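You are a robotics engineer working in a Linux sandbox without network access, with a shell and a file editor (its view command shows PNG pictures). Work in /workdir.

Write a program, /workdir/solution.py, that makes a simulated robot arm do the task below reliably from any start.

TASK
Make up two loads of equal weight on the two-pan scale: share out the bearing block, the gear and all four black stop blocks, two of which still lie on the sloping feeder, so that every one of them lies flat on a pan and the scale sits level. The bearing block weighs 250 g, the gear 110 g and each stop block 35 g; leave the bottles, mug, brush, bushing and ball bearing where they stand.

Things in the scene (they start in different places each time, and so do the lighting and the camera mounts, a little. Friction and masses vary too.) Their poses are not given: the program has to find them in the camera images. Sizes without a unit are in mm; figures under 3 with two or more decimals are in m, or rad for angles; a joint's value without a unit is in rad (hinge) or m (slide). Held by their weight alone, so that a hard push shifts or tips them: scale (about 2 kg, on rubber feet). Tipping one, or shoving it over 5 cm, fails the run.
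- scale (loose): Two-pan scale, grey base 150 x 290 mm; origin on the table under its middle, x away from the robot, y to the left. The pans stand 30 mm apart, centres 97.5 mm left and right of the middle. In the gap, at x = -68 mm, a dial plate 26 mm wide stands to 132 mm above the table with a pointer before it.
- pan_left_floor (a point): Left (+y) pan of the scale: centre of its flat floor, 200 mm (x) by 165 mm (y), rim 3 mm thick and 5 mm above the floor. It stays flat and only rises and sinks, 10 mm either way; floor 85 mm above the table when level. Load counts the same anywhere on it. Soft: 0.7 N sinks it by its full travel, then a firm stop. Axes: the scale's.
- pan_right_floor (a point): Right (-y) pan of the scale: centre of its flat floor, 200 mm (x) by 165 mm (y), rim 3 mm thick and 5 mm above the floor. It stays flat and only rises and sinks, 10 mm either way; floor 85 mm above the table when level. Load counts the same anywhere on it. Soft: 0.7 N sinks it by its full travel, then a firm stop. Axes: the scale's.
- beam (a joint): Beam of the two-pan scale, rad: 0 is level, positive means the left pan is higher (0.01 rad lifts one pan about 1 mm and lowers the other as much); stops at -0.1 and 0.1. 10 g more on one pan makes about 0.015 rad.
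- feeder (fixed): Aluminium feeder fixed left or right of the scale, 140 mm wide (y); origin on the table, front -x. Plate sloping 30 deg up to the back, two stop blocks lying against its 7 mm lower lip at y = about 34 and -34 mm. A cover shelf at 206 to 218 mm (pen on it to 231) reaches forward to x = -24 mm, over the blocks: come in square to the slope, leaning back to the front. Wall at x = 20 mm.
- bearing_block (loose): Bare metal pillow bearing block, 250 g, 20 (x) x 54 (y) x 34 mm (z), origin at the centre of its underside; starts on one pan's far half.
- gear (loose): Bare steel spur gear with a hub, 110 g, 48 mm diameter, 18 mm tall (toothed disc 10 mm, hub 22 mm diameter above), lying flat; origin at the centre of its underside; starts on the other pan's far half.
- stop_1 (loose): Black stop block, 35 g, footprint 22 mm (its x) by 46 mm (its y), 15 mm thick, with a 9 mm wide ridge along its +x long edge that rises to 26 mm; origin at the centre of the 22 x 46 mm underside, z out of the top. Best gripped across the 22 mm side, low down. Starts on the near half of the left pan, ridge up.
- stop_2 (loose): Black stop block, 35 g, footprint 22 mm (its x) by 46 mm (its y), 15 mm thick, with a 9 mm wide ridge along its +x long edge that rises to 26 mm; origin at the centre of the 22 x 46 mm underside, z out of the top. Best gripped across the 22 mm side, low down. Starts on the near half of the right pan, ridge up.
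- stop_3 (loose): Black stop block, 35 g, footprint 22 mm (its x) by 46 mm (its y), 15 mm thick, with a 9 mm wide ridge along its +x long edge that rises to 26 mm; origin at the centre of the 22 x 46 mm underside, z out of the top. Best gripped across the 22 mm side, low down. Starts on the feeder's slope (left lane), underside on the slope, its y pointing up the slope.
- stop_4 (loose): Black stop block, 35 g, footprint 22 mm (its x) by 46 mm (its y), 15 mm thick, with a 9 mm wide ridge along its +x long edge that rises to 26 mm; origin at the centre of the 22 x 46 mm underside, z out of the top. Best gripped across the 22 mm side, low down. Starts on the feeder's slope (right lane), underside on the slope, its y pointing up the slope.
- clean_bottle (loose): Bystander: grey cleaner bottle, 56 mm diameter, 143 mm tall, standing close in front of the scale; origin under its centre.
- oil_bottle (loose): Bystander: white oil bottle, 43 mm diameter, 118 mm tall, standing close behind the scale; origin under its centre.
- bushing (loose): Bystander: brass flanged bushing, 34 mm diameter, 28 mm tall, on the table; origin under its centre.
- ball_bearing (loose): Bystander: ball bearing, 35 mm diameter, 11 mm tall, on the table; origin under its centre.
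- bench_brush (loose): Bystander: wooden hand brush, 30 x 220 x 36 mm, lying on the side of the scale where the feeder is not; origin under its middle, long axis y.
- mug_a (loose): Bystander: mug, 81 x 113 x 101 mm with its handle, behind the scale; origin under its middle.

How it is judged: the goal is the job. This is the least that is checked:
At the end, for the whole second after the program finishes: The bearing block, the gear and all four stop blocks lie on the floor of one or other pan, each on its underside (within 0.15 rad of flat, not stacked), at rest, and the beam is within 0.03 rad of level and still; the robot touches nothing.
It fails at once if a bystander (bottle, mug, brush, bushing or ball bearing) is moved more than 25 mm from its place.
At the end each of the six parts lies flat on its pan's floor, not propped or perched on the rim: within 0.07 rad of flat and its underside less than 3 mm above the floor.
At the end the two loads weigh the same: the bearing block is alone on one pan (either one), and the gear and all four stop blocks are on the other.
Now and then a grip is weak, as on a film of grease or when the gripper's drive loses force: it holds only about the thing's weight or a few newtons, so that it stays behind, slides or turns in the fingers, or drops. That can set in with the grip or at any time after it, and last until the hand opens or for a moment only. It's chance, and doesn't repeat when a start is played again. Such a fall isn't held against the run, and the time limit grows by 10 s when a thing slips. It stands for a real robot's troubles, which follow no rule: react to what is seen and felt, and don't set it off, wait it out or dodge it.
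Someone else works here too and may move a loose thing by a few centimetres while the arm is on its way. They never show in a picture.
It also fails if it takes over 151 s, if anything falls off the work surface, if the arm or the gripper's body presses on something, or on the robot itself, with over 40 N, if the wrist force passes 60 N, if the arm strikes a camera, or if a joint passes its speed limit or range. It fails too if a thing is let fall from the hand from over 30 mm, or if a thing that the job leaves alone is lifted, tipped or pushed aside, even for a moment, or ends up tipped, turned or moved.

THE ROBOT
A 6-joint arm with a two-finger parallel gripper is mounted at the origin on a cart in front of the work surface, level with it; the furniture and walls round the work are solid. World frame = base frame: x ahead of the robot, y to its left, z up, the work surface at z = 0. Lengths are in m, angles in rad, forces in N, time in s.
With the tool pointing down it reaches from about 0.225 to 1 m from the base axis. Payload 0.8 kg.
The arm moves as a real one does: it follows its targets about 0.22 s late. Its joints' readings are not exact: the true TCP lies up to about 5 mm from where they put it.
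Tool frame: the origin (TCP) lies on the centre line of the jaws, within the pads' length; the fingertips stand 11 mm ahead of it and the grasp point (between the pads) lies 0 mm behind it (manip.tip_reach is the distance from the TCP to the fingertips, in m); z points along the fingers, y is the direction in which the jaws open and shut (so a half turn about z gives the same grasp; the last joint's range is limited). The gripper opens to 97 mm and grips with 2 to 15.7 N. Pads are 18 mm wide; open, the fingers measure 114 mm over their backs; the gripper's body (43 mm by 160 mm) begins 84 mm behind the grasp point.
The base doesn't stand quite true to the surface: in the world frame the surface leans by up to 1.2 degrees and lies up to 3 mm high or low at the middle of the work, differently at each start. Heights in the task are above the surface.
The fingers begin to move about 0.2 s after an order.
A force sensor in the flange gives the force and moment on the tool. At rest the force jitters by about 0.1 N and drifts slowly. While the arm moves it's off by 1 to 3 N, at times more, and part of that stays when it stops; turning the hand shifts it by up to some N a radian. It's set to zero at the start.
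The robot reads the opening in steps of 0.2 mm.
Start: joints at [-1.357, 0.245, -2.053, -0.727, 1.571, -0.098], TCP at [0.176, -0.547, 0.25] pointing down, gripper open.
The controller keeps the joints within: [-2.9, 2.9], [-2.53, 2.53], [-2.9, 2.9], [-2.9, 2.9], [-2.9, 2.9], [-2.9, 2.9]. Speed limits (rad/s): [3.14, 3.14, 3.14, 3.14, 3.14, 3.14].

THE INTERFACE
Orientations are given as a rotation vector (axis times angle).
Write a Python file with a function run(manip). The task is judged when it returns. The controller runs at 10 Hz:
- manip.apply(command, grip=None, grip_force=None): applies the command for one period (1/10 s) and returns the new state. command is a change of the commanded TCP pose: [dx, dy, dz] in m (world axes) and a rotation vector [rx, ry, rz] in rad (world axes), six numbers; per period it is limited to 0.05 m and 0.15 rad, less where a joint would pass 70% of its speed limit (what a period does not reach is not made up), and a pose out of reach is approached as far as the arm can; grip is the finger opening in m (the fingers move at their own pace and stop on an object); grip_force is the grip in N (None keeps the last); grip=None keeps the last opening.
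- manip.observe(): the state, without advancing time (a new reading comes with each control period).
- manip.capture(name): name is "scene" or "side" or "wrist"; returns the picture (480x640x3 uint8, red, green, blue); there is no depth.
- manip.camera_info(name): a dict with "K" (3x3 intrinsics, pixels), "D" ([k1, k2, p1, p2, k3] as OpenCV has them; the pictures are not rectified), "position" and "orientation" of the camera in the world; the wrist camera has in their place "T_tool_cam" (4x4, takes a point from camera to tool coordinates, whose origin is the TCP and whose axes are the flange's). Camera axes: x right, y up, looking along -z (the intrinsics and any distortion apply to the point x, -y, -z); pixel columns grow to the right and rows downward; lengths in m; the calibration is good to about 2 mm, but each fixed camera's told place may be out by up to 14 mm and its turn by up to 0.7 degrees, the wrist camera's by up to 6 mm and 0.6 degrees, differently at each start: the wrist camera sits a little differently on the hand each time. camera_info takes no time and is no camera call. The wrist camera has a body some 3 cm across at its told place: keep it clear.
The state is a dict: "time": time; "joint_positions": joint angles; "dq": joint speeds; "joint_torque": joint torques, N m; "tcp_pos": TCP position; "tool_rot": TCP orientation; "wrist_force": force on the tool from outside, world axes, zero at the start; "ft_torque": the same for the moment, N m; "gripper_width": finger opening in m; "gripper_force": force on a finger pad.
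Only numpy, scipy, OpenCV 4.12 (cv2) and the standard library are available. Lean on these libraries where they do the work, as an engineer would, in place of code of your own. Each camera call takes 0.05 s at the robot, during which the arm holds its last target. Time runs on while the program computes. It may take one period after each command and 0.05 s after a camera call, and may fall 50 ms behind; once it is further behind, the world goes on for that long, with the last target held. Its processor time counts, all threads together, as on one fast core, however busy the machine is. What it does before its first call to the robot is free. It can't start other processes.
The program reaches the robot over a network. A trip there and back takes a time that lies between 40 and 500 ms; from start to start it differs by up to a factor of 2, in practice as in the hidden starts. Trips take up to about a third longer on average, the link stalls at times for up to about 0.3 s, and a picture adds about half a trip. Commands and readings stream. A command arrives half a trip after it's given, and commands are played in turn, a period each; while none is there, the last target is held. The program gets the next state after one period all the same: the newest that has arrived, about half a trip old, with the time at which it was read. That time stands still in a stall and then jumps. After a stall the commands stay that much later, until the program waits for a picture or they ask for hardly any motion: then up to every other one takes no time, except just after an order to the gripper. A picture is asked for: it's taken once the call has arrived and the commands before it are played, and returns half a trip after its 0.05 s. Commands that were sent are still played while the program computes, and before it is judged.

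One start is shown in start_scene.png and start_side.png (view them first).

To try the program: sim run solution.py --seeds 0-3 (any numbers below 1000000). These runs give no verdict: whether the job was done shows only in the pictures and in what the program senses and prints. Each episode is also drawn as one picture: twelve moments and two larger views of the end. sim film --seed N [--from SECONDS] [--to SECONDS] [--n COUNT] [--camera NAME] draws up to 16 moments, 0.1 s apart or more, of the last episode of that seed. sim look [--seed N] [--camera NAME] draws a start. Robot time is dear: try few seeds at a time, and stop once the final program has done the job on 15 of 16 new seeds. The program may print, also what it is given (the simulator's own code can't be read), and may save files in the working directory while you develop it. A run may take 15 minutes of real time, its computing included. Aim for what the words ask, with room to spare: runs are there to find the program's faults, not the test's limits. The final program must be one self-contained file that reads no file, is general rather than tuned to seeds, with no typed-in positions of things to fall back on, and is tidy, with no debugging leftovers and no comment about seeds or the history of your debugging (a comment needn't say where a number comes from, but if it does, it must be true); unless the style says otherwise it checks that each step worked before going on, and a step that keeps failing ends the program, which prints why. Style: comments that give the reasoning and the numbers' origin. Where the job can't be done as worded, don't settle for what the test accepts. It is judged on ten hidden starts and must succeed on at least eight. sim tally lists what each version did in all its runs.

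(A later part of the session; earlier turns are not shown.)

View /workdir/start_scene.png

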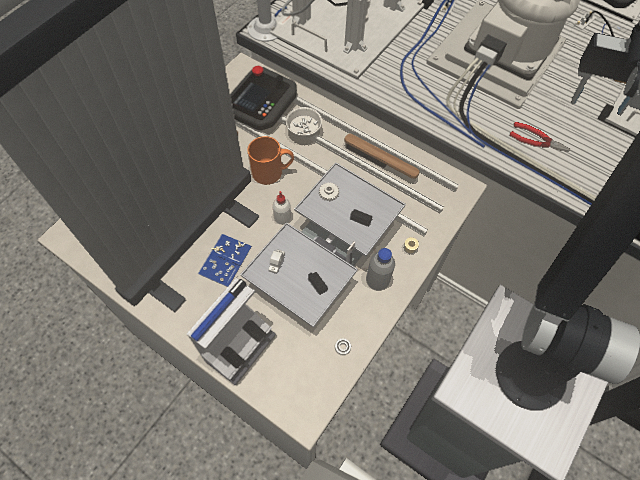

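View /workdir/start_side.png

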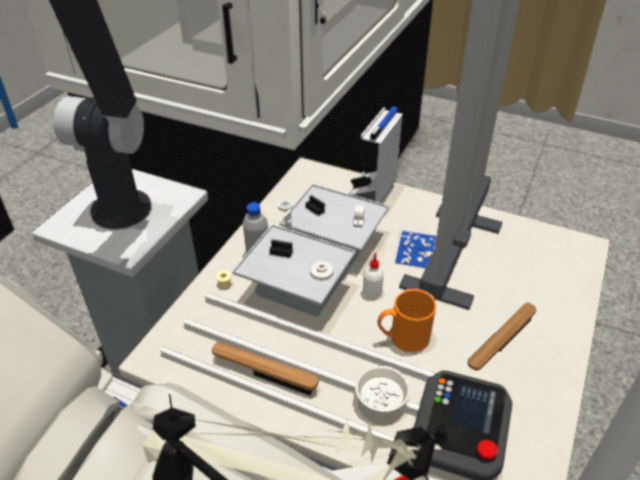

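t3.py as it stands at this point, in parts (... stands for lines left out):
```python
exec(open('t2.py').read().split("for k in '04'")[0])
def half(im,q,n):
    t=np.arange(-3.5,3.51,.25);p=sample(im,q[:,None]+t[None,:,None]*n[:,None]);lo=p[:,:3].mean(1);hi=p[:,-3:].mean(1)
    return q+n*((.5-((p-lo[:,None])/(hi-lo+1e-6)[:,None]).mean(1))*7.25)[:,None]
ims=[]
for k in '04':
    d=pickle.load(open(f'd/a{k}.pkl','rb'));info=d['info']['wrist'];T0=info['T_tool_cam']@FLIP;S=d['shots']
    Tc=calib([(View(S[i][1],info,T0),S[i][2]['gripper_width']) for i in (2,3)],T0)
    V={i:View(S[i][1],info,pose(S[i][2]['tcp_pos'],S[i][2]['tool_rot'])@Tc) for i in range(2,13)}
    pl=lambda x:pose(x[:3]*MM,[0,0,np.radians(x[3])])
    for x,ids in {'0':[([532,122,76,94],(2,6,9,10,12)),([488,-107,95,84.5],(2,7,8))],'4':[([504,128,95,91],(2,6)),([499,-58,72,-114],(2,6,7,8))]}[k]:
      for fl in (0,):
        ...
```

```bash
cd /workdir; cat > solution.py <<'E'
"""Share six parts out over a two-pan scale so that it sits level.

250 g = 110 g + 4 x 35 g is the only equal split, so the bearing block and the gear stay
where they are and every stop block that is not lying flat on the gear's pan is taken there.

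The program works in rounds: survey the scale, pick one block that is not yet in place, set
it down on a free spot.  Each round starts from new pictures, so a block that slipped, fell
or was moved by someone is just the subject of a later round.

Poses come from fitting 3-D models to edges in the wrist camera's pictures; the scene camera
only says where to look.  Lengths are in m, poses are 4 x 4 matrices.  Sizes are the task's
unless marked "measured", which means measured in wrist pictures of the cell.
"""
import itertools
from collections import namedtuple

import cv2
import numpy as np
from numpy.linalg import inv, norm
from scipy.ndimage import map_coordinates
from scipy.optimize import least_squares
from scipy.spatial.transform import Rotation

cv2.setNumThreads(1)    # processor time counts for all threads together

MM = 1e-3
DEG = np.pi / 180
UP = np.array([0.0, 0.0, 1.0])


class Failure(Exception):
    """A step did not work; the next round may try again."""


# ---------------------------------------------------------------------------- geometry

def pose(position=(0, 0, 0), rotvec=(0, 0, 0)):
    T = np.eye(4)
    T[:3, :3] = cv2.Rodrigues(np.asarray(rotvec, float))[0]
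    T[:3, 3] = position
    return T


def transform(T, points):
    """Points moved by one pose, or by each of a stack of poses."""
    points = np.asarray(points, float)
    moved = np.atleast_2d(points) @ np.swapaxes(T[..., :3, :3], -1, -2) + T[..., None, :3, 3]
    return moved[..., 0, :] if points.ndim == 1 else moved


def grid(*axes):
    return np.array(list(itertools.product(*axes)), float)


def heading_of(T):
    return np.arctan2(T[1, 0], T[0, 0])


def turn_between(A, B):
    return Rotation.from_matrix(A[:3, :3].T @ B[:3, :3]).magnitude()


# ---------------------------------------------------------------------------- the things

PAN_HALF = np.array([100, 82.5]) * MM
PAN_Y, PAN_LEVEL, PAN_TRAVEL = 97.5 * MM, 85 * MM, 10 * MM
RIM_WIDTH, RIM_HEIGHT = 3 * MM, 5 * MM
BEAM_STOP, BEAM_PER_GRAM = 0.1, 0.0015
BEARING_GRAMS, GEAR_GRAMS, STOP_GRAMS, STOP_COUNT = 250, 110, 35, 4
LEFT, RIGHT = 1, -1

# In the feeder's frame (measured): the slope, with its origin midway between the two
# blocks' origins, and the middle of the blue part of the pen.
SLOPE = pose([-25 * MM, 0, 50 * MM], [0, -30 * DEG, 0])
PEN_CENTRE = np.array([-1, 17, 225]) * MM
PEN_SIZE = np.array([14, 105]) * MM
LANE_SPACING = 68 * MM


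def stop_solid(x_low, height, chamfer):
    """Corners of one convex part of a stop block, with the measured chamfers.

    Without them a block looks 3 % too small, which would put it 6 mm too far away."""
    half_x, half_y, end, corner = 10.6, 22.6, 2.2, 1.3
    x_low = max(x_low, -half_x)
    points = []
    for s in (1, -1):
        points += [(x_low, s * (half_y - end), height),
                   (half_x - chamfer, s * (half_y - end), height)]
        for x, inward, top in ((x_low, 1, height), (half_x, -1, height - chamfer)):
            points += [(x, s * (half_y - corner), z) for z in (0.2, top)]
            points += [(x + inward * corner, s * half_y, z) for z in (0.2, height - end)]
    return np.array(points) * MM


STOP_SOLIDS = [stop_solid(-11, 15, 0), stop_solid(2, 26, 2.5)]      # body, ridge
STOP_CORNERS = np.vstack([grid([-11, 11], [-23, 23], [0, 15]),
                          grid([2, 11], [-23, 23], [26])]) * MM
STOP_SKIN = np.vstack([grid([-11, 0, 11], [-23, -8, 8, 23], [0, 15]),
                       grid([2, 11], [-23, 0, 23], [26])]) * MM
STOP_CENTRE = np.array([1.5, 0, 10.5]) * MM      # centroid of the L-shaped section


def resting(rotvec):
    """A stop block turned by rotvec, lying on z = 0 with its centroid over the origin."""
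    T = pose(rotvec=rotvec)
    T[:2, 3] = -transform(T, STOP_CENTRE)[:2]
    T[2, 3] = -transform(T, STOP_CORNERS)[:, 2].min()
    return T


# The ways a block can lie, best first: upright, on either side, on either end, and upside
# down (leaning on the ridge and the body's edge, or on the ridge alone).
RESTS = [resting(np.array(r) * DEG) for r in
         ([0, 0, 0], [0, 90, 0], [0, -90, 0], [90, 0, 0], [-90, 0, 0], [0, -140, 0], [0, 180, 0])]

# A flat patch that a block may lie on: frame with z along its normal, half extents.
Surface = namedtuple("Surface", "name frame half")
# A block as seen; support is the share of its outline that has an edge under it.
Block = namedtuple("Block", "pose surface support")


def pan_frame(scale, beam, side):
    return scale @ pose([0, side * PAN_Y, PAN_LEVEL + side * PAN_TRAVEL * beam / BEAM_STOP])


# ---------------------------------------------------------------------------- pictures

FLIP = np.diag([1.0, -1, -1, 1])      # the interface's camera axes -> OpenCV's


def sample(image, uv):
    return map_coordinates(image, [uv[..., 1], uv[..., 0]], order=1, mode="nearest")


class View:
    """An undistorted picture with its camera's pose."""

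    def __init__(self, picture, info, camera):
        self.K, self.camera = info["K"], camera
        maps = cv2.initUndistortRectifyMap(self.K, info["D"], None, self.K,
                                           picture.shape[1::-1], cv2.CV_32FC1)
        self.rgb = cv2.remap(picture, *maps, cv2.INTER_LINEAR,
                             borderMode=cv2.BORDER_REPLICATE).astype(np.float32)
        red, green, blue = cv2.split(self.rgb)
        self.grey = (red + green + blue) / 3
        self.log_grey = np.log(self.grey + 20)
        # Blueness hardly changes in shadow.  The pans are bluer than the table and than
        # the bare metal parts, and the finger pads much bluer still.
        self.blueness = cv2.GaussianBlur((blue - red) / (blue + red + 20), (0, 0), 0.7)
        self.hidden = np.pad(np.zeros(np.subtract(self.grey.shape, 20), np.uint8), 10,
                             constant_values=1)

    def project(self, points):
        h = transform(inv(self.camera), points) @ self.K.T
        return h[..., :2] / h[..., 2:]

    def hit(self, uv, frame, height=0.0):
        """Where a pixel's ray meets the plane z = height of a frame, in that frame."""
        T = inv(frame) @ self.camera
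        ray = T[:3, :3] @ inv(self.K) @ [uv[0], uv[1], 1]
        return T[:3, 3] + ray * (height - T[2, 3]) / ray[2]

    def paint(self, mask, solids, margin):
        for solid in solids:
            hull = cv2.convexHull(self.project(solid).round().astype(np.int32))
            cv2.fillConvexPoly(mask, hull, 1)
            cv2.polylines(mask, [hull], True, 1, 2 * margin)

    def sees(self, points):
        return sample(self.hidden, self.project(points).round()) == 0

    def top_view(self, image, frame, half, step):
        """The image laid out on a frame's xy plane: rows along x, columns along y."""
        nx, ny = np.round(np.asarray(half) / step).astype(int)
        x, y = np.mgrid[-nx:nx + 1, -ny:ny + 1] * step
        uv = self.project(transform(frame, np.c_[x.ravel(), y.ravel(), 0 * x.ravel()]))
        return cv2.remap(image, uv.reshape(*x.shape, 2).astype(np.float32), None,
                         cv2.INTER_LINEAR, borderMode=cv2.BORDER_REPLICATE)


def match_shape(top, step, shape, half, yaws):
    """Best place for a pattern in a top view: (score, pose in the top view's frame).

    shape(x, y) is 1 where the picture should be high, -1 where low and 0 elsewhere; the
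    score is the mean of the first part less the mean of the second."""
    nx, ny = np.round(np.asarray(half) / step).astype(int)
    x, y = np.mgrid[-nx:nx + 1, -ny:ny + 1] * step
    best = (-np.inf, None)
    for yaw in yaws:
        c, s = np.cos(yaw), np.sin(yaw)
        sign = shape(c * x + s * y, c * y - s * x)
        weights = (sign > 0) / np.sum(sign > 0) - (sign < 0) / np.sum(sign < 0)
        scores = cv2.matchTemplate(top.astype(np.float32), weights.astype(np.float32), cv2.TM_CCORR)
        _, score, _, (col, row) = cv2.minMaxLoc(scores)
        if score > best[0]:
            offset = (np.array([row, col]) - np.array(scores.shape) // 2) * step
            best = (score, pose([*offset, 0], yaw * UP))
    return best


def ringed(distance, gap, width):
    """Pattern for match_shape from a signed distance: the inside against a ring round it."""
    return (distance < 0) * 1.0 - ((distance > gap) & (distance < gap + width))


def box_distance(x, y, half):
    return np.maximum(abs(x) - half[0], abs(y) - half[1])


# ---------------------------------------------------------------------------- edge fitting

# Model points that should lie on edges.  pixels(x) projects them for the parameters x, and
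# the image should rise by more than `rise` along their normals.
Edges = namedtuple("Edges", "pixels normals image rise fine_image", defaults=[None])


def find_edges(image, uv, normals, reach):
    """The steepest rise within reach pixels along each normal: (place, rise over 2 pixels)."""
    t = np.arange(-reach - 1, reach + 1.01, 0.5)
    profile = sample(image, uv[:, None] + t[:, None] * normals[:, None])
    rise, t = profile[:, 4:] - profile[:, :-4], t[2:-2]
    peak = np.clip(np.argmax(rise * np.exp(-0.5 * (t / reach) ** 2), axis=1), 1, len(t) - 2)
    a, b, c = (rise[np.arange(len(uv)), peak + k] for k in (-1, 0, 1))
    between = np.clip((a - c) / np.minimum(2 * (a - 2 * b + c), -1e-6), -1, 1)
    return uv + (t[peak] + 0.5 * between)[:, None] * normals, b


def fit_edges(model, sigma, reaches):
    """Pull model(x), a list of Edges, onto the picture, from x = 0 with a prior of sigma.

    Returns x and the support: the share of model points that end on an edge."""
    x, sigma = np.zeros(len(sigma)), np.asarray(sigma)
    for reach in reaches:
        matches, total = [], 0
        for edges in model(x):
            found, rise = find_edges(edges.image, edges.pixels(x), edges.normals, reach)
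            if edges.fine_image is not None:
                found, _ = find_edges(edges.fine_image, found + 0.5 * edges.normals, edges.normals, 2)
            matches.append((edges, found, rise > edges.rise))
            total += len(found)
        if sum(strong.sum() for _, _, strong in matches) < 12:
            return x, 0.0

        def misses(x):
            return np.concatenate([np.sum((e.pixels(x) - found) * e.normals, axis=1)[strong]
                                   for e, found, strong in matches])

        # The prior counts threefold because neighbouring edge points share their errors.
        x = least_squares(lambda x: np.r_[misses(x), 3 * x / sigma], x, loss="soft_l1",
                          f_scale=0.5, x_scale="jac", max_nfev=5).x
    return x, np.sum(abs(misses(x)) < 1.2) / total


def outline(project, solids):
    """Points every 3 pixels round the silhouette of convex solids, and outward normals."""
    corners = [project(solid).astype(np.float32) for solid in solids]
    rings = [cv2.convexHull(uv, returnPoints=False)[:, 0] for uv in corners]
    points, normals = [], []
    for k, (solid, uv, ring) in enumerate(zip(solids, corners, rings)):
        others = [corners[j][rings[j]] for j in range(len(solids)) if j != k]
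        for a, b in zip(ring, np.roll(ring, -1)):
            along = uv[b] - uv[a]
            length = float(norm(along))
            if length < 5:
                continue
            normal = np.array([along[1], -along[0]]) / length
            for t in np.linspace(2 / length, 1 - 2 / length, int(length / 3)):
                outside = tuple(map(float, uv[a] + t * along + normal))
                if all(cv2.pointPolygonTest(other, outside, False) < 0 for other in others):
                    points.append(solid[a] + t * (solid[b] - solid[a]))
                    normals.append(normal)
    return np.reshape(points, (-1, 3)), np.reshape(normals, (-1, 2))


def calibrate_camera(picture, info, opening):
    """The wrist camera's true pose on the hand, from where the two pads show.

    The told pose may be 6 mm out, more than the fingertips' clearance above a pan."""
    told = info["T_tool_cam"] @ FLIP
    view = View(picture, info, told)

    def shift(x):
        return told @ pose(x[:3], x[3:]) @ inv(told)

    def model(x):
        sets = []
        for side in (1, -1):
            # The blue part of a pad (measured).
            pad = grid([-8.4, 8.4], side * (opening / 2 / MM + np.array([0.1, 2.95])), [-39.2, 10.5]) * MM
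            points, normals = outline(lambda p: view.project(transform(inv(shift(x)), p)), [pad])
            sets.append(Edges(lambda x, p=points: view.project(transform(inv(shift(x)), p)),
                              normals, -view.blueness, 0.03))
        return sets

    x, support = fit_edges(model, [0.03] * 3 + [0.7 * DEG] * 3, (25, 15, 8, 4, 2))
    if support < 0.6:
        raise Failure("the finger pads were not found in the wrist picture")
    return shift(x) @ told


def search_scale(view, around, span):
    """Rough pose of the scale within span of a frame: two blue pans on a warmer table."""
    step, half = 4 * MM, np.array([0.18, 0.23])
    top = view.top_view(view.blueness, around @ pose([0, 0, PAN_LEVEL + RIM_HEIGHT]), half + span, step)
    top = np.clip(top, *np.percentile(top, [10, 80]))      # vivid things must not outvote grey pans

    def pans(x, y):
        sign = ringed(box_distance(x, abs(y) - PAN_Y, PAN_HALF), 0, 25 * MM)
        return sign * (abs(y) > PAN_Y - PAN_HALF[1])

    return around @ match_shape(top, step, pans, half, np.arange(-24, 25, 2) * DEG)[1]


def search_feeder(view, scale):
    """Rough pose of the feeder, from the blue pen on its shelf, on either side of the scale."""
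    step, half = 2 * MM, np.array([0.05, 0.08])
    red, green, blue = cv2.split(view.rgb)
    vivid = np.clip((blue - np.maximum(red, green)) / (blue + 20) / 0.25, 0, 1)
    found = []
    for side in (LEFT, RIGHT):
        frame = pose(scale[:3, 3] + [0, side * 0.3, PEN_CENTRE[2]])
        top = view.top_view(vivid, frame, half + [0.13, 0.1], step)
        score, pen = match_shape(top, step, lambda x, y: ringed(box_distance(x, y, PEN_SIZE / 2), 0, 12 * MM),
                                 half, np.arange(-24, 25, 2) * DEG)
        found.append((score, frame @ pen @ pose(-PEN_CENTRE)))
    score, feeder = max(found, key=lambda f: f[0])
    if score < 0.35:
        raise Failure("the feeder was not found in the scene picture")
    return feeder


def fit_scale(view, scale, beam, sigma, reaches):
    """Refine the scale's pose and beam angle on the pans' rims: (scale, beam, support)."""
    pivot = pose([0, 0, PAN_LEVEL])

    def state(x):
        return scale @ pivot @ pose(x[:3], x[3:6]) @ inv(pivot), beam + x[6]

    def model(x):
        sets = []
        for side in (LEFT, RIGHT):
            frame = pan_frame(*state(x), side)
            eye = transform(inv(frame), view.camera[:3, 3])
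            lines = {"colour": [], "inner": [], "outer": []}
            for axis, sign in itertools.product((0, 1), (1, -1)):
                out, along = sign * np.eye(3)[axis], np.eye(3)[1 - axis]
                rim = (np.linspace(-0.93, 0.93, 24)[:, None] * PAN_HALF[1 - axis] * along
                       + PAN_HALF[axis] * out + RIM_HEIGHT * UP)
                # Upright walls are darker than the rim's top.  Seen from within, the inner
                # wall shows and the rim ends against the table; from without, the outer wall.
                if eye @ out < PAN_HALF[axis]:
                    kinds = [("inner", rim - RIM_WIDTH * out)]
                    if not (axis == 1 and sign == -side):
                        kinds.append(("colour", rim))
                else:
                    kinds = [("outer", rim)]
                for kind, points in kinds:
                    a, b, c = view.project(transform(frame, [points[0], points[-1], points[0] + 0.01 * out]))
                    normal = np.array([b[1] - a[1], a[0] - b[0]]) / norm(b - a)
                    normal *= np.sign(normal @ (c - a)) * (1 if kind == "inner" else -1)
                    lines[kind] += [np.r_[p, normal] for p in points[view.sees(transform(frame, points))]]
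            for kind, rows in lines.items():
                if rows:
                    rows = np.array(rows)
                    image, rise = (view.blueness, 0.005) if kind == "colour" else (view.log_grey, 0.04)
                    sets.append(Edges(lambda x, p=rows[:, :3], s=side:
                                      view.project(transform(pan_frame(*state(x), s), p)),
                                      rows[:, 3:], image, rise))
        return sets

    x, support = fit_edges(model, sigma, reaches)
    return (*state(x), support)


def find_metal(view, pan, blocks, gear):
    """The gear, or else the bearing block, on a pan: (score, pose).

    Bare metal differs from the pan in hue, is mostly brighter, and has edges of its own; any
    one of these fails in some light, so all three are added up."""
    step, border = 1.5 * MM, 30
    frame = pan @ pose([0, 0, 10 * MM])
    half = PAN_HALF - 9 * MM
    rgb = cv2.GaussianBlur(view.top_view(view.rgb, frame, half, step), (0, 0), 0.8)
    covered = view.hidden.copy()
    for block in blocks:
        view.paint(covered, [transform(block.pose, STOP_CORNERS)], 6)
    free = view.top_view(covered, frame, half, step) == 0
    grey = rgb.mean(axis=2)
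    hue = rgb / (grey[..., None] + 5)
    tint = norm(hue - np.median(hue[free], axis=0), axis=2)
    shine = grey / np.percentile(grey[free], 80) - 1
    texture = abs(np.log((cv2.medianBlur(grey, 5) + 20) / (grey + 20)))
    metal = (np.clip(tint / 0.03, 0, 1) + np.clip(shine / 0.08, 0, 1)
             + np.clip(cv2.blur(texture, (3, 3)) / 0.02, 0, 1)) / 3
    metal = np.pad(np.where(free, metal, np.median(metal[free])), border, constant_values=np.median(metal[free]))
    if gear:
        score, T = match_shape(metal, step, lambda x, y: ringed(np.hypot(x, y) - 24 * MM, 2 * MM, 8 * MM),
                               [border * step] * 2, [0])
    else:
        score, T = match_shape(metal, step,
                               lambda x, y: ringed(box_distance(x, y, [10 * MM, 27 * MM]), 2 * MM, 8 * MM),
                               [border * step] * 2, np.arange(0, 180, 10) * DEG)
    return score, pan @ T


# Priors for fit_block: shifts and turns in the frame of what carries the block.
LYING_FLAT = [0.05, 0.05, 1 * MM, 0.005, 0.005, 2]
LYING_CLOSE_UP = [0.05, 0.05, 6 * MM, 0.02, 0.02, 2]
LYING_ANYHOW = [0.05, 0.05, 0.015, 0.6, 0.6, 2]
BETWEEN_PADS = [0.03, 0.004, 0.015, 0.03, 1, 0.03]


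def fit_block(views, guess, axes, sigma, reaches=(7, 4, 2, 2)):
    """Refine a stop block's pose on its dark silhouette: (pose, support)."""
    frame = axes.copy()
    frame[:3, 3] = transform(guess, STOP_CENTRE)
    local = inv(frame) @ guess

    def place(x):
        return frame @ pose(x[:3], x[3:]) @ local

    def model(x):
        sets = []
        for view in views:
            points, normals = outline(lambda p: view.project(transform(place(x), p)), STOP_SOLIDS)
            seen = view.sees(transform(place(x), points))
            # The logarithm prefers the block's edge to its shadow's, but is biased to the
            # dark side, so the place is then taken from the plain grey values.
            sets.append(Edges(lambda x, v=view, p=points[seen]: v.project(transform(place(x), p)),
                              normals[seen], view.log_grey, 0.13, view.grey))
        return sets

    x, support = fit_edges(model, sigma, reaches)
    return place(x), support


FAN = np.array([[np.cos(a), np.sin(a)] for a in np.arange(24) * 15 * DEG])
LIES = np.array([pose(rotvec=yaw * UP) @ rest for rest in RESTS for yaw in np.arange(36) * 10 * DEG])
LIE_CORNERS = transform(LIES, np.vstack(STOP_SOLIDS))


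def dark_blobs(view, surfaces, known):
    """Block-sized dark patches, with the poses that would give such a patch.

    A glint can make a block nearly as bright as a shadow, so several thresholds are tried.
    Returns (misfit, surface, poses) for each patch, best first."""
    taken = view.hidden.copy()
    for block in known:
        view.paint(taken, [transform(block.pose, solid) for solid in STOP_SOLIDS], 1)
    blobs = []
    for level in np.percentile(view.grey[::4, ::4], 75) * np.array([0.14, 0.22, 0.3, 0.38, 0.46, 0.56, 0.68]):
        mask = ((view.grey < level) & (taken == 0)).astype(np.uint8)
        mask = cv2.morphologyEx(mask, cv2.MORPH_OPEN, cv2.getStructuringElement(cv2.MORPH_ELLIPSE, (7, 7)))
        for contour in cv2.findContours(mask, cv2.RETR_LIST, cv2.CHAIN_APPROX_SIMPLE)[0]:
            area = -cv2.contourArea(contour, oriented=True)      # holes come out negative
            if area < 250 or area < 0.75 * cv2.contourArea(cv2.convexHull(contour)):
                continue
            uv = np.array(cv2.minAreaRect(contour)[0])
            surface = next((s for s in surfaces
                            if np.all(abs(view.hit(uv, s.frame, 0.012)[:2]) < s.half + 6 * MM)), None)
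            if surface is None:
                continue
            frame = surface.frame @ pose(view.hit(uv, surface.frame, 0.012) * [1, 1, 0])
            pixel = transform(inv(view.camera), frame[:3, 3])[2] / view.K[0, 0]
            if not 400 < area * (pixel / MM) ** 2 < 2600:
                continue
            # Compare how far patch and model reach in each direction, less a common shift.
            corners = view.project(transform(frame, LIE_CORNERS.reshape(-1, 3))).reshape(len(LIES), -1, 2)
            gap = (contour[:, 0] @ FAN.T).max(axis=0) + 1 - (corners @ FAN.T).max(axis=1)
            shift = gap @ FAN * 2 / len(FAN)
            misfit = (np.sqrt(np.mean((gap - shift @ FAN.T) ** 2, axis=1)) * pixel).reshape(len(RESTS), -1)
            dips = np.flatnonzero((misfit <= np.roll(misfit, 1, 1)) & (misfit <= np.roll(misfit, -1, 1)))
            misfit[0] -= 0.3 * MM      # upright is much the likeliest
            order = dips[np.argsort(misfit.flat[dips])]
            if misfit.flat[order[0]] < 3 * MM:
                poses = [surface.frame @ pose(view.hit(uv + shift[i], surface.frame, 0.012) * [1, 1, 0]) @ LIES[i]
                         for i in order[:8]]
                blobs.append((misfit.flat[order[0]], surface, poses))
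    return sorted(blobs, key=lambda blob: blob[0])


SURE, LIKELY = 0.85, 0.62      # support of a block that lies as supposed / that is a block at all


def apart(A, B):
    return norm(transform(A, STOP_CENTRE) - transform(B, STOP_CENTRE))


def is_upright(block, within=0.2):
    return block.pose[:3, 2] @ block.surface.frame[:3, 2] > np.cos(within)


def best_fit(views, guesses, surface, sigma):
    """The guess that fits best; stops early at an upright one that leaves no doubt."""
    best = Block(guesses[0], surface, 0.0)
    for guess in guesses:
        T, support = fit_block(views, guess, surface.frame, sigma)
        if support > best.support:
            best = Block(T, surface, support)
            if support > 0.92 and is_upright(best):
                break
    return best


def find_blocks(view, surfaces, known=()):
    """The stop blocks on the surfaces, other than the known ones."""
    blocks, tried = [], []
    for _, surface, guesses in dark_blobs(view, surfaces, known):
        if (all(apart(guesses[0], b.pose) > 15 * MM for b in blocks)
                and sum(apart(guesses[0], T) < 15 * MM for T in tried) < 2):
            tried.append(guesses[0])
            block = best_fit([view], guesses[:4], surface, LYING_FLAT)
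            if block.support > LIKELY and all(apart(block.pose, b.pose) > 15 * MM for b in [*known, *blocks]):
                blocks.append(block)
    return blocks


# ---------------------------------------------------------------------------- the arm

DOWN = np.diag([1.0, -1, -1])
TIP_REACH, PAD_HALF, FINGER_THICKNESS = 11 * MM, 9 * MM, 8.5 * MM
MAX_HEADING = 2.1      # from the arm's own direction; keeps the last joint well within 2.9 rad
GRIP_FORCE = 15.0


def hand_coordinates(T):
    """Position, heading and tilt (2) of the hand.  Straight lines in these coordinates
    never swing the last joint through its limit."""
    axis = np.cross(-UP, T[:3, 2])
    tilt = axis / max(norm(axis), 1e-9) * np.arccos(np.clip(-T[2, 2], -1, 1))
    return np.r_[T[:3, 3], heading_of(pose(rotvec=-tilt) @ T), tilt[:2]]


def hand_poses(coordinates):
    c = np.atleast_2d(coordinates)
    T = np.tile(np.eye(4), (len(c), 1, 1))
    turn = Rotation.from_rotvec(np.c_[c[:, 4:], np.zeros(len(c))]) * Rotation.from_rotvec(c[:, 3:4] * UP)
    T[:, :3, :3], T[:, :3, 3] = turn.as_matrix() @ DOWN, c[:, :3]
    return T


def can_turn_to(T):
    return abs(hand_coordinates(T)[3] - np.arctan2(T[1, 3], T[0, 3])) < MAX_HEADING


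def shifted(T, offset):
    return pose(offset) @ T


class Arm:
    FAST, CARRY, GENTLE = 0.35, 0.2, 0.06      # m/s
    TURN_RATE = 1.2                            # rad/s; a joint is throttled at 2.2

    def __init__(self, manip):
        self.manip = manip
        self.info = manip.camera_info("wrist")
        self.mount = self.info["T_tool_cam"] @ FLIP
        self.holding = False
        self.opening = None
        self.resync()

    def resync(self):
        """At rest, take the read pose as the commanded one, so that sag does not add up."""
        self.state = self.manip.observe()
        self.pose = pose(self.state["tcp_pos"], self.state["tool_rot"])

    @property
    def width(self):
        return self.state["gripper_width"]

    def step(self, target):
        turn = Rotation.from_matrix(target[:3, :3] @ self.pose[:3, :3].T).as_rotvec()
        self.state = self.manip.apply(np.r_[target[:3, 3] - self.pose[:3, 3], turn],
                                      grip=self.opening, grip_force=GRIP_FORCE)
        self.pose = target
        if self.holding and self.width < 5 * MM:      # even the ridge alone is 9 mm wide
            self.holding = False
            raise Failure("the block slipped out of the fingers")

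    def wait(self, periods):
        for _ in range(periods):
            self.step(self.pose)

    def move(self, *legs):
        """Follow straight legs, each (pose, speed); a 0.3 s moving average rounds the corners."""
        knots, times = [hand_coordinates(self.pose)], [0.0]
        for target, speed in legs:
            knots.append(hand_coordinates(target))
            change = knots[-1] - knots[-2]
            times.append(times[-1] + max(norm(change[:3]) / speed, norm(change[3:]) / self.TURN_RATE, 1e-3))
        ticks = np.arange(-0.1, times[-1] + 0.3, 0.1)
        path = np.array([np.convolve(np.interp(ticks, times, k), np.ones(3) / 3, "valid")
                         for k in np.transpose(knots)]).T
        for target in hand_poses(path):
            self.step(target)

    def close(self):
        """Close the fingers and wait until they have stopped."""
        self.opening, start, widths = 0.0, self.width, {}
        for _ in range(30):
            self.wait(1)
            widths[self.state["time"]] = self.width      # a stalled link repeats a reading
            recent = list(widths.values())[-2:]
            if len(recent) == 2 and np.ptp(recent) < 0.5 * MM and self.width < start - 2 * MM:
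                return

    def open(self, opening):
        self.holding, self.opening = False, opening
        self.wait(4)      # 0.2 s until the fingers start, then about 0.14 m/s

    def picture(self):
        self.wait(4)      # the arm trails its target by 0.22 s
        picture = self.manip.capture("wrist")
        self.resync()
        return picture

    def look(self, picture=None):
        """A wrist view with the fingers and their carriages masked out."""
        picture = self.picture() if picture is None else picture
        view = View(picture, self.info, self.pose @ self.mount)
        for side in (1, -1):
            inner = self.width / 2 / MM
            finger = np.vstack([grid([-9, 9], side * (inner + np.array([0, 8.5])), [11]),
                                grid([-11, 13], side * (inner + np.array([0, 14])), [-70])])
            carriage = grid([-18, 18], side * (inner + np.array([-8, 40])), [-68, -84])
            view.paint(view.hidden, [transform(self.pose, finger * MM), transform(self.pose, carriage * MM)], 3)
        return view

    def skin(self, opening, held=None):
        """Spheres (x, y, z, radius) in the tool frame that stand for the hand and its load."""
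        half = opening / 2 / MM
        fingers = grid([-9, 0, 9], [-half - 8.5, -half, half, half + 8.5], [11, 1, -12, -30, -50], [0])
        carriages = grid([-18, 18], [-half - 35, -half, half, half + 35], [-68], [3])
        body = grid([-21.5, 21.5], np.linspace(-80, 80, 9), [-84, -110, -140], [3])
        wrist = grid([0], [0], [-180, -240, -300], [50])
        spheres = [np.vstack([fingers, carriages, body, wrist]) * MM, [[*self.mount[:3, 3], 20 * MM]]]
        if held is not None:
            spheres.append(np.pad(transform(held, STOP_SKIN), [(0, 0), (0, 1)]))
        return np.vstack(spheres)


def obstacle(frame, xs, ys, zs, margin):
    """A box given in mm in a frame, to be kept margin mm away from."""
    bounds = np.array([xs, ys, zs]) * MM
    return inv(frame @ pose(bounds.mean(axis=1))), np.ptp(bounds, axis=1) / 2, margin * MM


def clearance(poses, skin, obstacles):
    """For each hand pose, the room left beyond the obstacles' margins."""
    poses = np.reshape(poses, (-1, 4, 4))
    room = np.full(len(poses), np.inf)
    for to_box, half, margin in obstacles:
        beyond = abs(transform(to_box @ poses, skin[:, :3])) - half
        distance = norm(np.maximum(beyond, 0), axis=2) + np.minimum(beyond.max(axis=2), 0)
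        room = np.minimum(room, (distance - skin[:, 3]).min(axis=1) - margin)
    return room


# ---------------------------------------------------------------------------- the job

MAX_TILT = 52 * DEG          # a quarter turn of a block takes 45 degrees each way
TIP_GAP = 5.5 * MM           # the arm gives only 0.1 mm per N, and heights are good to 2 mm
PICK_SLACK, PLACE_SLACK = 22 * MM, 12 * MM      # opening beyond the block's width
STAND_OFF, HOVER = 34 * MM, 38 * MM             # both clear a block's 26 mm ridge
SURVEY_HEIGHT = 0.31         # both pans fill the picture above the fingertips
MAX_FAILURES = 7
TIME_LIMIT = 151


class Job:
    def __init__(self, manip):
        self.arm = Arm(manip)
        self.scale = self.feeder = None
        self.beam = 0.0
        self.target = None        # the gear's side
        self.metal = {}           # side -> pose of the gear or the bearing block
        self.blocks = []          # the stop blocks on the pans
        self.elsewhere = []       # ... and those last seen on the feeder or the table
        self.feeder_fitted = False
        self.last_held_at = None

    def say(self, text):
        print(f"{self.arm.state['time']:6.1f} s  {text}")

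    # ------------------------------------------------------------------ the cell

    def pan(self, side):
        return Surface(side, pan_frame(self.scale, self.beam, side), PAN_HALF)

    def pans(self):
        return [self.pan(LEFT), self.pan(RIGHT)]

    def surfaces(self):
        """Everything a block may lie on, the upper ones first."""
        return [*self.pans(), Surface("feeder", self.feeder @ SLOPE, np.array([0.04, 0.07])),
                Surface("table", self.scale, np.array([0.25, 0.42]))]

    def parts(self, without=None, margin=5):
        """The loose parts as obstacles."""
        boxes = [obstacle(b.pose, (-11, 11), (-23, 23), (0, 26), margin) for b in self.blocks + self.elsewhere
                 if without is None or apart(b.pose, without.pose) > 12 * MM]
        for side, T in self.metal.items():
            if side == self.target:      # a small box with a wide margin is nearly round
                boxes.append(obstacle(T, (-8, 8), (-8, 8), (-10, 4), 16 + margin))
            else:
                boxes.append(obstacle(T, (-10, 10), (-27, 27), (0, 34), 3 + margin))
        return boxes

    def fixtures(self):
        """What stands round the pans.  The bystanders get zones wide enough for any start."""
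        return [obstacle(self.scale, (-76, -62), (-13, 13), (0, 132), 8),          # dial
                obstacle(self.scale, (-200, -115), (-80, 80), (0, 143), 10),       # cleaner bottle
                obstacle(self.scale, (115, 300), (-200, 80), (0, 118), 10),        # oil bottle, mug
                obstacle(self.scale, (200, 400), (-500, 500), (0, 900), 0),        # partition
                obstacle(self.feeder, (-24, 26), (-70, 70), (206, 231), 12),       # shelf and pen
                obstacle(self.feeder, (20, 26), (-70, 70), (0, 218), 10)]          # wall

    def floors(self):
        """What the parts lie on, and the pans' rims."""
        boxes = [obstacle(self.scale, (-500, 500), (-600, 600), (-50, 0), 0),
                 obstacle(self.scale, (-75, 75), (-145, 145), (0, 65), 4),
                 obstacle(self.feeder @ SLOPE, (-28, 52), (-70, 70), (-40, 0), 0)]
        for pan in self.pans():
            boxes.append(obstacle(pan.frame, (-100, 100), (-82.5, 82.5), (-12, 0), 0))
            for s in (1, -1):
                boxes += [obstacle(pan.frame, (97 * s, 100 * s), (-82.5, 82.5), (-8, 5), 2),
                          obstacle(pan.frame, (-100, 100), (79.5 * s, 82.5 * s), (-8, 5), 2)]
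        return boxes

    def in_place(self, block):
        """Flat on the floor of the gear's pan, and on neither the rim nor another part?"""
        if block.surface.name != self.target or block.support < 0.75 or not is_upright(block, 0.07):
            return False
        corners = transform(inv(self.pan(self.target).frame) @ block.pose, STOP_CORNERS)
        return (np.all(abs(corners[:, :2]) < PAN_HALF - RIM_WIDTH - 1 * MM)
                and clearance(block.pose, np.pad(STOP_SKIN, [(0, 0), (0, 1)]), self.parts(block, -2))[0] > 0)

    # ------------------------------------------------------------------ moving about

    def route(self, start, goal, held=None):
        """Legs of the lowest free way between two poses: a block that slips then falls least."""
        opening = max(self.arm.width, self.arm.opening or 0)
        skin = self.arm.skin(opening, held)
        obstacles = self.parts(margin=8) + self.fixtures() + [(T, h, m + 10 * MM) for T, h, m in self.floors()]
        ends = clearance([start, goal], skin, obstacles).min()
        a, b = hand_coordinates(start), hand_coordinates(goal)
        speed = Arm.FAST if held is None else Arm.CARRY
        for height in np.r_[-1, np.arange(min(a[2], b[2]), 0.36, 0.01)]:
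            up, over = a.copy(), b.copy()
            up[2], over[2] = max(a[2], height), max(b[2], height)
            sideways = np.r_[up[0], over[1:]]      # leaves the feeder's shelf to one side first
            forwards = np.r_[over[0], up[1], over[2:]]
            for knots in ([a, up, over, b], [a, up, sideways, over, b], [a, up, forwards, over, b]):
                path = np.vstack([np.linspace(p, q, 2 + int(norm((q - p) * [1, 1, 1, .15, .15, .15]) / 0.015))
                                  for p, q in zip(knots, knots[1:])])
                if clearance(hand_poses(path), skin, obstacles).min() > min(ends, 0) - 0.5 * MM:
                    return [(T, speed) for T in hand_poses(knots[1:])]
        raise Failure("there is no free way for the hand")

    def travel(self, goal, held=None):
        self.arm.move(*self.route(self.arm.pose, goal, held))

    def survey_pose(self):
        # 20 mm short of the middle and 19 mm aside centre the off-axis camera on the pans.
        position = transform(self.scale, [-0.02, 0.019, SURVEY_HEIGHT])
        return hand_poses([*position, heading_of(self.scale), 0, 0])[0]

    # ------------------------------------------------------------------ looking

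    def get_bearings(self):
        """Find the scale and the feeder, calibrate the wrist camera, and choose the pan."""
        manip, arm = self.arm.manip, self.arm
        info = manip.camera_info("scene")
        scene = View(manip.capture("scene"), info, pose(info["position"], info["orientation"]) @ FLIP)
        # The search covers the middle of the arm's reach (0.225 to 1 m) straight ahead.
        rough = self.scale = search_scale(scene, pose([0.6, 0, 0]), np.array([0.2, 0.2]))
        self.feeder = search_feeder(scene, rough)
        above = arm.pose.copy()
        above[2, 3] = SURVEY_HEIGHT
        arm.move((above, Arm.FAST), (self.survey_pose(), Arm.FAST))
        picture = arm.picture()
        arm.mount = calibrate_camera(picture, arm.info, arm.width)
        view = arm.look(picture)
        self.locate_scale(view, search=True)
        # The scene camera's error is much the same at the feeder as at the scale.
        self.feeder = shifted(self.feeder, self.scale[:3, 3] - rough[:3, 3])
        # At the start the bearing block's pan is 140 g the heavier and sits on its stop.
        if abs(self.beam) < BEAM_STOP / 2:
            raise Failure("cannot tell which pan carries the bearing block")
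        self.target = LEFT if self.beam > 0 else RIGHT
        self.say(f"the gear is on the {'left' if self.target == LEFT else 'right'} pan")
        self.locate_parts(view)

    def locate_scale(self, view, search=False):
        sigma = [0.05, 0.05, 0.01, 0.02, 0.02, 0.5, 0.5]
        best = (None, None, 0.0) if search else fit_scale(view, self.scale, self.beam, sigma, (6, 3, 2))
        if best[2] < 0.6:
            rough = search_scale(view, self.scale, np.array([0.06, 0.06]))
            best = max([best] + [fit_scale(view, rough, beam, sigma, (12, 6, 3, 2))
                                 for beam in (-BEAM_STOP, 0, BEAM_STOP)], key=lambda fit: fit[2])
        if best[2] < 0.45:
            raise Failure("the scale's pans were not found")
        self.scale, self.beam = best[:2]

    def locate_parts(self, view):
        # Known blocks are looked for first: that tells apart blocks that have come to touch.
        known = []
        for old in self.blocks:
            pan = self.pan(old.surface.name)
            block = best_fit([view], [pan.frame @ inv(old.surface.frame) @ old.pose], pan, LYING_FLAT)
            if block.support > SURE and all(apart(block.pose, b.pose) > 15 * MM for b in known):
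                known.append(block)
        self.blocks = known + find_blocks(view, self.pans(), known)
        for pan in self.pans():
            score, self.metal[pan.name] = find_metal(view, pan.frame, self.blocks, pan.name == self.target)
            if score < 0.1:
                raise Failure("the gear or the bearing block is not on its pan")

    def survey(self, held=None):
        self.travel(self.survey_pose(), held)
        view = self.arm.look()
        if held is not None:
            view.paint(view.hidden, [transform(self.arm.pose @ held, STOP_CORNERS)], 6)
        self.locate_scale(view)
        self.locate_parts(view)

    def look_off_the_pans(self, camera_pose):
        self.travel(camera_pose)
        blocks = find_blocks(self.arm.look(), self.surfaces(), self.blocks)
        return [b for b in blocks if b.surface.name in ("feeder", "table")]

    def look_at_feeder(self):
        # Leaning back 40 degrees, 0.1 m off the slope, the camera sees in under the shelf.
        tilted = pose(SLOPE[:3, 3], [0, -40 * DEG, 0]) @ pose([0.01, 0.019, 0.12], [np.pi, 0, 0])
        self.elsewhere = self.look_off_the_pans(self.feeder @ tilted)
        lanes = [b.pose for b in self.elsewhere if b.surface.name == "feeder" and is_upright(b)]
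        if not self.feeder_fitted and len(lanes) == 2 and abs(apart(*lanes) - LANE_SPACING) < 10 * MM:
            # Both blocks lie against the lip, which fixes the feeder better than the pen does.
            left, right = sorted((T[:3, 3] for T in lanes), key=lambda p: -p[1])
            yaw = np.arctan2(right[0] - left[0], left[1] - right[1])
            self.feeder = pose((left + right) / 2, yaw * UP) @ pose(-SLOPE[:3, 3])
            self.feeder_fitted = True

    def search_table(self):
        """Look for a fallen block round the place where the hand last had it."""
        for offset in ([-0.03, 0], [-0.1, 0], [0.03, 0]):
            x, y = self.last_held_at[:2] + offset
            self.elsewhere = self.look_off_the_pans(hand_poses([x, y, SURVEY_HEIGHT - 0.03, 0, 0, 0])[0])
            if self.elsewhere:
                return

    def next_block(self):
        astray = [b for b in self.blocks if not self.in_place(b)]
        if astray:
            return astray[0]
        self.look_at_feeder()
        if not self.elsewhere and self.last_held_at is not None:
            self.search_table()
        if not self.elsewhere:
            raise Failure("a stop block is nowhere to be seen")
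        # The lane next to the scale goes first, so that no block is carried over another.
        return min(self.elsewhere, key=lambda b: (b.surface.name != "feeder",
                                                  norm(b.pose[:2, 3] - self.scale[:2, 3])))

    def look_again(self, block, views):
        """The block's pose from close by, wherever it is now."""
        surface = block.surface
        best = best_fit(views, [block.pose], surface, LYING_CLOSE_UP)
        if best.support > SURE and is_upright(best):
            return best
        others = [b for b in self.blocks + self.elsewhere if apart(b.pose, block.pose) > 15 * MM]
        blobs = [(s, guesses) for _, s, guesses in dark_blobs(views[-1], self.surfaces(), others)
                 if apart(guesses[0], block.pose) < 70 * MM]
        fits = [best] + [best_fit(views, guesses, s, LYING_CLOSE_UP) for s, guesses in blobs[:1]]
        if max(fit.support for fit in fits) < SURE:      # it may lean on the rim or on a part
            fits += [best_fit(views, guesses, s, LYING_ANYHOW)
                     for s, guesses in [(surface, [block.pose])] + blobs[:1]]
        best = max(fits, key=lambda fit: fit.support)
        if best.support < LIKELY:
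            raise Failure("the block is no longer where it was")
        return best

    def look_in_hand(self, view, held):
        """The block's pose in the hand; with a weak grip it slides or turns between the pads."""
        hand = self.arm.pose
        best, support = fit_block([view], hand @ held, hand, BETWEEN_PADS, (4, 2, 2))
        if support < 0.75:
            for slide, turn in itertools.product((0, 8 * MM), np.array([0, 25, -25, 55, -55, 85, -85]) * DEG):
                guess = hand @ pose([0, 0, slide], [0, turn, 0]) @ held
                T, s = fit_block([view], guess, hand, BETWEEN_PADS, (16, 8, 4, 2))
                if s > support + 0.05:
                    best, support = T, s
                if support > SURE:
                    break
        return inv(hand) @ best if support > LIKELY else held

    def pan_unchanged(self, view):
        """Are the scale and those parts of the target pan that show still where they were?"""
        _, self.beam, support = fit_scale(view, self.scale, self.beam,
                                          [2 * MM] * 3 + [0.005] * 3 + [0.3], (5, 3, 2))
        if support < 0.35:
            return False
        pan = self.pan(self.target)
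        for block in self.blocks:
            if block.surface.name == self.target and view.sees(transform(block.pose, STOP_SKIN)).mean() > 0.8:
                now = best_fit([view], [block.pose], pan, LYING_CLOSE_UP)
                if now.support < 0.5 or apart(now.pose, block.pose) > 8 * MM:
                    return False
        gear = self.metal[self.target]
        if view.sees(transform(gear, grid([-0.02, 0, 0.02], [-0.02, 0, 0.02], [0.01]))).all():
            return norm(find_metal(view, pan.frame, self.blocks, True)[1][:2, 3] - gear[:2, 3]) < 8 * MM
        return True

    # ------------------------------------------------------------------ planning

    def grasps(self, block, rest):
        """Grasps (cost, hand pose, width) that let the block be set down in the given rest."""
        normal = block.surface.frame[:3, 2]
        centre = transform(block.pose, STOP_CENTRE)
        final_up = block.pose[:3, :3] @ rest[2, :3]      # the block's direction that will point up
        corners = transform(block.pose, STOP_CORNERS)
        tips = grid([-PAD_HALF, PAD_HALF], [0], [TIP_REACH])
        for axis, width in ((0, 22 * MM), (1, 46 * MM)):
            for flip, lean, extra in itertools.product((1, -1), np.arange(-50, 51, 5) * DEG, (0, 3 * MM)):
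                jaws = flip * block.pose[:3, axis]
                if abs(jaws[2]) > 0.6:
                    continue
                level = np.cross(jaws, -UP) / norm(np.cross(jaws, -UP))
                hand = pose(centre)
                hand[:3, :3] = np.c_[level, jaws, np.cross(level, jaws)]
                hand = hand @ pose(rotvec=[0, lean, 0])
                tilts = np.arccos(np.clip([-hand[2, 2], -hand[:3, 2] @ normal, -hand[:3, 2] @ final_up], -1, 1))
                if tilts.max() > MAX_TILT or not can_turn_to(hand):
                    continue
                # Grip at the centroid, where a weak grip feels no moment, but with the
                # fingertips clear of the floor both here and where the block is set down.
                for up in (final_up, normal):
                    low = (transform(hand, tips) @ up).min() - (corners @ up).min()
                    hand = shifted(hand, up * max(TIP_GAP + extra - low, 0))
                yield (np.sum(tilts[1:] ** 2) + 0.1 * abs(hand_coordinates(hand)[3]) + 0.3 * axis + 100 * extra,
                       hand, width)

    def plan_grasp(self, block):
        """The best free grasp; a block upside down is first turned onto its side."""
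        up_now = block.surface.frame[:3, 2] @ block.pose[:3, :3]
        upside_down = up_now[2] < -0.3
        for margin, rest in itertools.product((5, 1), RESTS[:3] if upside_down else RESTS[:1]):
            obstacles = self.parts(block, margin) + self.fixtures() + self.floors()
            for _, hand, width in sorted(self.grasps(block, rest), key=lambda grasp: grasp[0]):
                for slack in (PICK_SLACK, PLACE_SLACK):
                    way_in = [shifted(hand, block.surface.frame[:3, 2] * d) for d in (0, STAND_OFF / 2, STAND_OFF)]
                    if clearance(way_in, self.arm.skin(width + slack), obstacles).min() > 0:
                        return hand, width, slack
        raise Failure("there is no room to grip the block")

    def plan_place(self, held, start):
        """The hand's pose for setting the held block down on a free spot of the gear's pan."""
        # Aim 2 mm below where the pan will settle: it yields, and nothing is let fall.
        sides = [b.surface.name for b in self.blocks]
        there = sides.count(self.target) + 1
        lighter = BEARING_GRAMS - GEAR_GRAMS - STOP_GRAMS * (there - sides.count(-self.target))
        beam = self.target * np.clip(lighter * BEAM_PER_GRAM, -BEAM_STOP, BEAM_STOP)
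        floor = pan_frame(self.scale, beam, self.target) @ pose([0, 0, -2 * MM])
        spots = grid(np.arange(-80, 81, 8), np.arange(-60, 61, 8), [0]) * MM
        skin = self.arm.skin(self.arm.width + PLACE_SLACK, held)
        for rest in RESTS:
            options = []
            for yaw in np.arange(4) * 90 * DEG:
                lie = pose(rotvec=yaw * UP) @ rest
                hand = floor @ lie @ inv(held)
                if -hand[2, 2] < np.cos(MAX_TILT + 5 * DEG) or not can_turn_to(hand):
                    continue
                reach = abs(transform(lie, STOP_CORNERS)[:, :2]).max(axis=0)
                here = spots[np.all(abs(spots[:, :2]) + reach < PAN_HALF - RIM_WIDTH - 9 * MM, axis=1)]
                hands = np.array([floor @ pose(spot) @ lie @ inv(held) for spot in here])
                room = clearance(hands, skin[skin[:, 2] > -0.1], self.parts(margin=4))
                here, hands, room = here[room > 0], hands[room > 0], room[room > 0]
                free = np.minimum(clearance(hands, skin, self.fixtures()),
                                  clearance(shifted(hands, UP * HOVER), skin, self.fixtures())) > 0
                turn = abs(hand_coordinates(hand)[3] - hand_coordinates(start)[3])
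                options += [(spot[:2], reach, T, r, turn) for spot, T, r in zip(here[free], hands[free], room[free])]
            if options:
                where, reach, hands, room, turn = map(np.array, zip(*options))
                # Prefer room round the fingers, a short way, and leaving spots for the others.
                spoils = np.all(abs(where[:, None] - where) < reach[:, None] + reach + 16 * MM, axis=2).mean(axis=1)
                cost = (norm(hands[:, :2, 3] - start[:2, 3], axis=1) + 0.04 * turn - 8 * np.minimum(room, 8 * MM)
                        + 0.2 * spoils * max(STOP_COUNT - there, 0))
                return hands[np.argmin(cost)]
        raise Failure("there is no free spot on the pan")

    # ------------------------------------------------------------------ handling

    def pick(self, block):
        """Grip the block; returns its pose in the hand and the direction to lift it in."""
        arm, views = self.arm, []
        hand, width, slack = self.plan_grasp(block)
        if not (is_upright(block) and block.support > SURE):
            # One silhouette can fit two ways of lying; a second from another side cannot.
            x, y, z = transform(block.pose, STOP_CENTRE)
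            side = np.sign(self.scale[1, 3] - self.feeder[1, 3])
            self.travel(hand_poses([x - 0.03, y, max(z + 0.12, 0.21), side * 1.0, 0, 0])[0])
            views = [arm.look()]
            block = self.look_again(block, views)
            hand, width, slack = self.plan_grasp(block)
        for _ in range(4):
            normal = block.surface.frame[:3, 2]
            height = np.ptp(transform(block.pose, STOP_CORNERS) @ normal)
            above = normal * (STAND_OFF + max(height - 26 * MM, 0))
            arm.opening = width + slack
            self.travel(shifted(hand, above))
            # The last look is from just above the grasp: the arm's errors are the same in
            # both places, and it shows whether someone has moved the block meanwhile.
            block = self.look_again(block, views + [arm.look()])
            hand, width, slack = self.plan_grasp(block)
            if (norm(hand[:3, 3] + above - arm.pose[:3, 3]) < 8 * MM and turn_between(hand, arm.pose) < 0.2):
                break
            views = []
        else:
            raise Failure("the block does not stay where it is seen")
        unloaded = arm.state["wrist_force"]
        arm.opening = width + slack
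        arm.move((shifted(hand, above * 0.85), Arm.GENTLE), (hand, Arm.GENTLE))
        arm.wait(2)
        arm.close()
        self.blocks = [b for b in self.blocks if apart(b.pose, block.pose) > 12 * MM]
        self.elsewhere = [b for b in self.elsewhere if apart(b.pose, block.pose) > 12 * MM]
        pressing = (arm.state["wrist_force"] - unloaded) @ normal
        if abs(arm.width - width) > 3 * MM or pressing > 20:
            problem = f"bad grip: {arm.width / MM:.1f} mm wide, pressing with {pressing:.0f} N"
            arm.open(max(width, arm.width) + slack)
            arm.move((shifted(hand, above), Arm.GENTLE))
            raise Failure(problem)
        arm.holding = True
        held = inv(hand) @ block.pose
        return held, normal

    def place(self, held, lift):
        arm = self.arm
        start = shifted(arm.pose, lift * 25 * MM)      # straight off the surface, past the feeder's lip
        legs = [(start, Arm.GENTLE * 1.5)]
        for _ in range(3):
            hand = self.plan_place(held, start)
            arm.move(*legs, *self.route(start, shifted(hand, UP * HOVER), held))
            view = arm.look()
            now = self.look_in_hand(view, held)
            slipped = abs(transform(now, STOP_CORNERS) - transform(held, STOP_CORNERS)).max() > 4 * MM
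            view.paint(view.hidden, [transform(arm.pose @ now, STOP_CORNERS)], 6)
            if slipped:
                self.say("the block has shifted in the fingers")
                held = now
            if not self.pan_unchanged(view):
                self.say("something has been moved; surveying again")
                self.survey(held)
            elif not slipped:
                break
            start, legs = arm.pose, []
        else:
            hand = self.plan_place(held, start)
            self.travel(shifted(hand, UP * HOVER), held)
        arm.move((hand, Arm.GENTLE))
        arm.wait(2)
        arm.open(arm.width + PLACE_SLACK)
        pan = self.pan(self.target)
        lying = inv(pan.frame) @ hand @ held
        lying[2, 3] -= transform(lying, STOP_CORNERS)[:, 2].min()
        self.blocks.append(Block(pan.frame @ lying, pan, 1.0))
        arm.move((shifted(hand, UP * 15 * MM), Arm.GENTLE), (shifted(hand, UP * (HOVER + 20 * MM)), Arm.CARRY))

    def run(self):
        self.get_bearings()
        failures, fresh = 0, True
        while True:
            try:
                if not fresh:
                    self.survey()
                fresh = False
                placed = sum(map(self.in_place, self.blocks))
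                self.say(f"{placed} of {STOP_COUNT} stop blocks in place, beam at {self.beam:+.3f} rad")
                if placed == STOP_COUNT:
                    return
                held, lift = self.pick(self.next_block())
                self.place(held, lift)
            except Failure as failure:
                failures += 1
                self.say(failure)
                self.last_held_at = self.arm.state["tcp_pos"]
                if failures >= MAX_FAILURES:
                    raise Failure("too many steps have failed") from failure


def run(manip):
    job = Job(manip)
    try:
        job.run()
        job.say("done")
    except Failure as failure:
        job.say(f"giving up: {failure}")
E
cat > tail.py <<'E'


_run = run
class Rec:
    def __init__(s,m): s.m=m; s.shots=[]; s.log=[]
    def camera_info(s,n): return s.m.camera_info(n)
    def observe(s): return s.m.observe()
    def apply(s,*a,**k):
        st=s.m.apply(*a,**k); s.log.append(st); return st
    def capture(s,n):
        im=s.m.capture(n); s.shots.append((n,im,s.m.observe())); return im
def run(m):
    import pickle,traceback
    r=Rec(m)
    try: _run(r)
    except Exception: print(traceback.format_exc())
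    info={c:m.camera_info(c) for c in('scene','side','wrist')}
    name='d/r%06d.pkl'%(abs(info['scene']['position'][0])*1e6)
    pickle.dump(dict(shots=r.shots,log=r.log,info=info),open(name,'wb'));print(name)
E
cat > t6.py <<'E'
import pickle,time,sys
from solution import *
np.set_printoptions(precision=4,suppress=True,linewidth=150)
class Fake:
    def __init__(s,d,order): s.d=d;s.order=list(order);s.st=d['shots'][0][2]
    def camera_info(s,n): return s.d['info'][n]
    def observe(s): return s.st
    def apply(s,*a,**k): return s.st
    def capture(s,n):
        _,im,s.st=s.d['shots'][s.order.pop(0)];return im
for k in '04':
    d=pickle.load(open(f'd/a{k}.pkl','rb'))
    j=Job(Fake(d,[0,2,3,10]));t=time.time();j.get_bearings();print(time.time()-t)
    print((j.arm.mount-j.arm.info['T_tool_cam'])[:3,3],j.scale[:3,3],Rotation.from_matrix(j.scale[:3,:3]).as_rotvec(),j.beam,'feeder',j.feeder[:3,3],heading_of(j.feeder))
    for b in j.blocks:print(b.pose[:3,3],b.pose[:3,2],b.support,j.in_place(b))
    print({k:(v[:3,3],heading_of(v)) for k,v in j.metal.items()})
    t=time.time();j.survey();print(time.time()-t,j.scale[:3,3],j.beam)
    t=time.time();j.look_at_feeder();print(time.time()-t,'feeder',j.feeder[:3,3],heading_of(j.feeder))
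    for b in j.elsewhere+j.blocks:
        print(b.surface.name,b.pose[:3,3],b.pose[:3,2],b.support)
        t=time.time();h,w,s=j.plan_grasp(b);print('  grasp',hand_coordinates(h),w,s,time.time()-t)
        j.arm.state=dict(j.arm.state,gripper_width=.022);j.arm.opening=0
        st=shifted(h,b.surface.frame[:3,2]*.025);held=inv(h)@b.pose
        keep=j.blocks,j.elsewhere;j.blocks=[x for x in j.blocks if x is not b];j.elsewhere=[x for x in j.elsewhere if x is not b]
        t=time.time();p=j.plan_place(held,st);print('  place',hand_coordinates(p),time.time()-t)
        t=time.time();r=j.route(st,shifted(p,UP*HOVER),held);print('  route',[x[0][:3,3] for x in r],time.time()-t)
        j.blocks,j.elsewhere=keep
E
python3 t6.py
```

```text
   8.1 s  the gear is on the right pan
0.2955338954925537
[ 0.0041 -0.0029  0.0036] [ 0.5497  0.0103 -0.001 ] [ 0.0027  0.0115 -0.1194] -0.09114710786745787 feeder [ 0.5907  0.3153 -0.001 ] 0.0
[0.5329 0.1235 0.0755] [ 0.0113 -0.0032  0.9999] 1.0 False
[ 0.4877 -0.1068  0.0934] [ 0.0114 -0.0032  0.9999] 1.0 True
{1: (array([0.6152, 0.0702, 0.0744]), np.float64(0.05517062453535994)), -1: (array([ 0.5996, -0.0866,  0.0923]), np.float64(-0.11937288158641891))}
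0.07738256454467773 [ 0.5493  0.01   -0.0009] -0.09229661826092256
0.1606121063232422 feeder [ 0.5907  0.3153 -0.001 ] 0.0
feeder [0.5499 0.352  0.0699] [ 0.5     0.0003 -0.866 ] 0.9506172839506173
  grasp [ 0.5512  0.3634  0.0668  1.4133 -0.7098 -0.4589] 0.046 0.022 0.04736328125
  place [ 0.608  -0.0505  0.1135  1.4447  0.8882 -0.0978] 0.06295466423034668
  route [array([0.5387, 0.3634, 0.1785]), array([ 0.5387, -0.0505,  0.1785]), array([ 0.608 , -0.0505,  0.1785]), array([ 0.608 , -0.0505,  0.1515])] 0.3334014415740967
feeder [0.552  0.2824 0.0713] [ 0.5   -0.    -0.866] 0.7375
Traceback (most recent call last):
  File "/workdir/t6.py", line 21, in <module>
    t=time.time();h,w,s=j.plan_grasp(b);print('  grasp',hand_coordinates(h),w,s,time.time()-t)
                        ~~~~~~~~~~~~^^^
  File "/workdir/solution.py", line 955, in plan_grasp
    raise Failure("there is no room to grip the block")
solution.Failure: there is no room to grip the block
```

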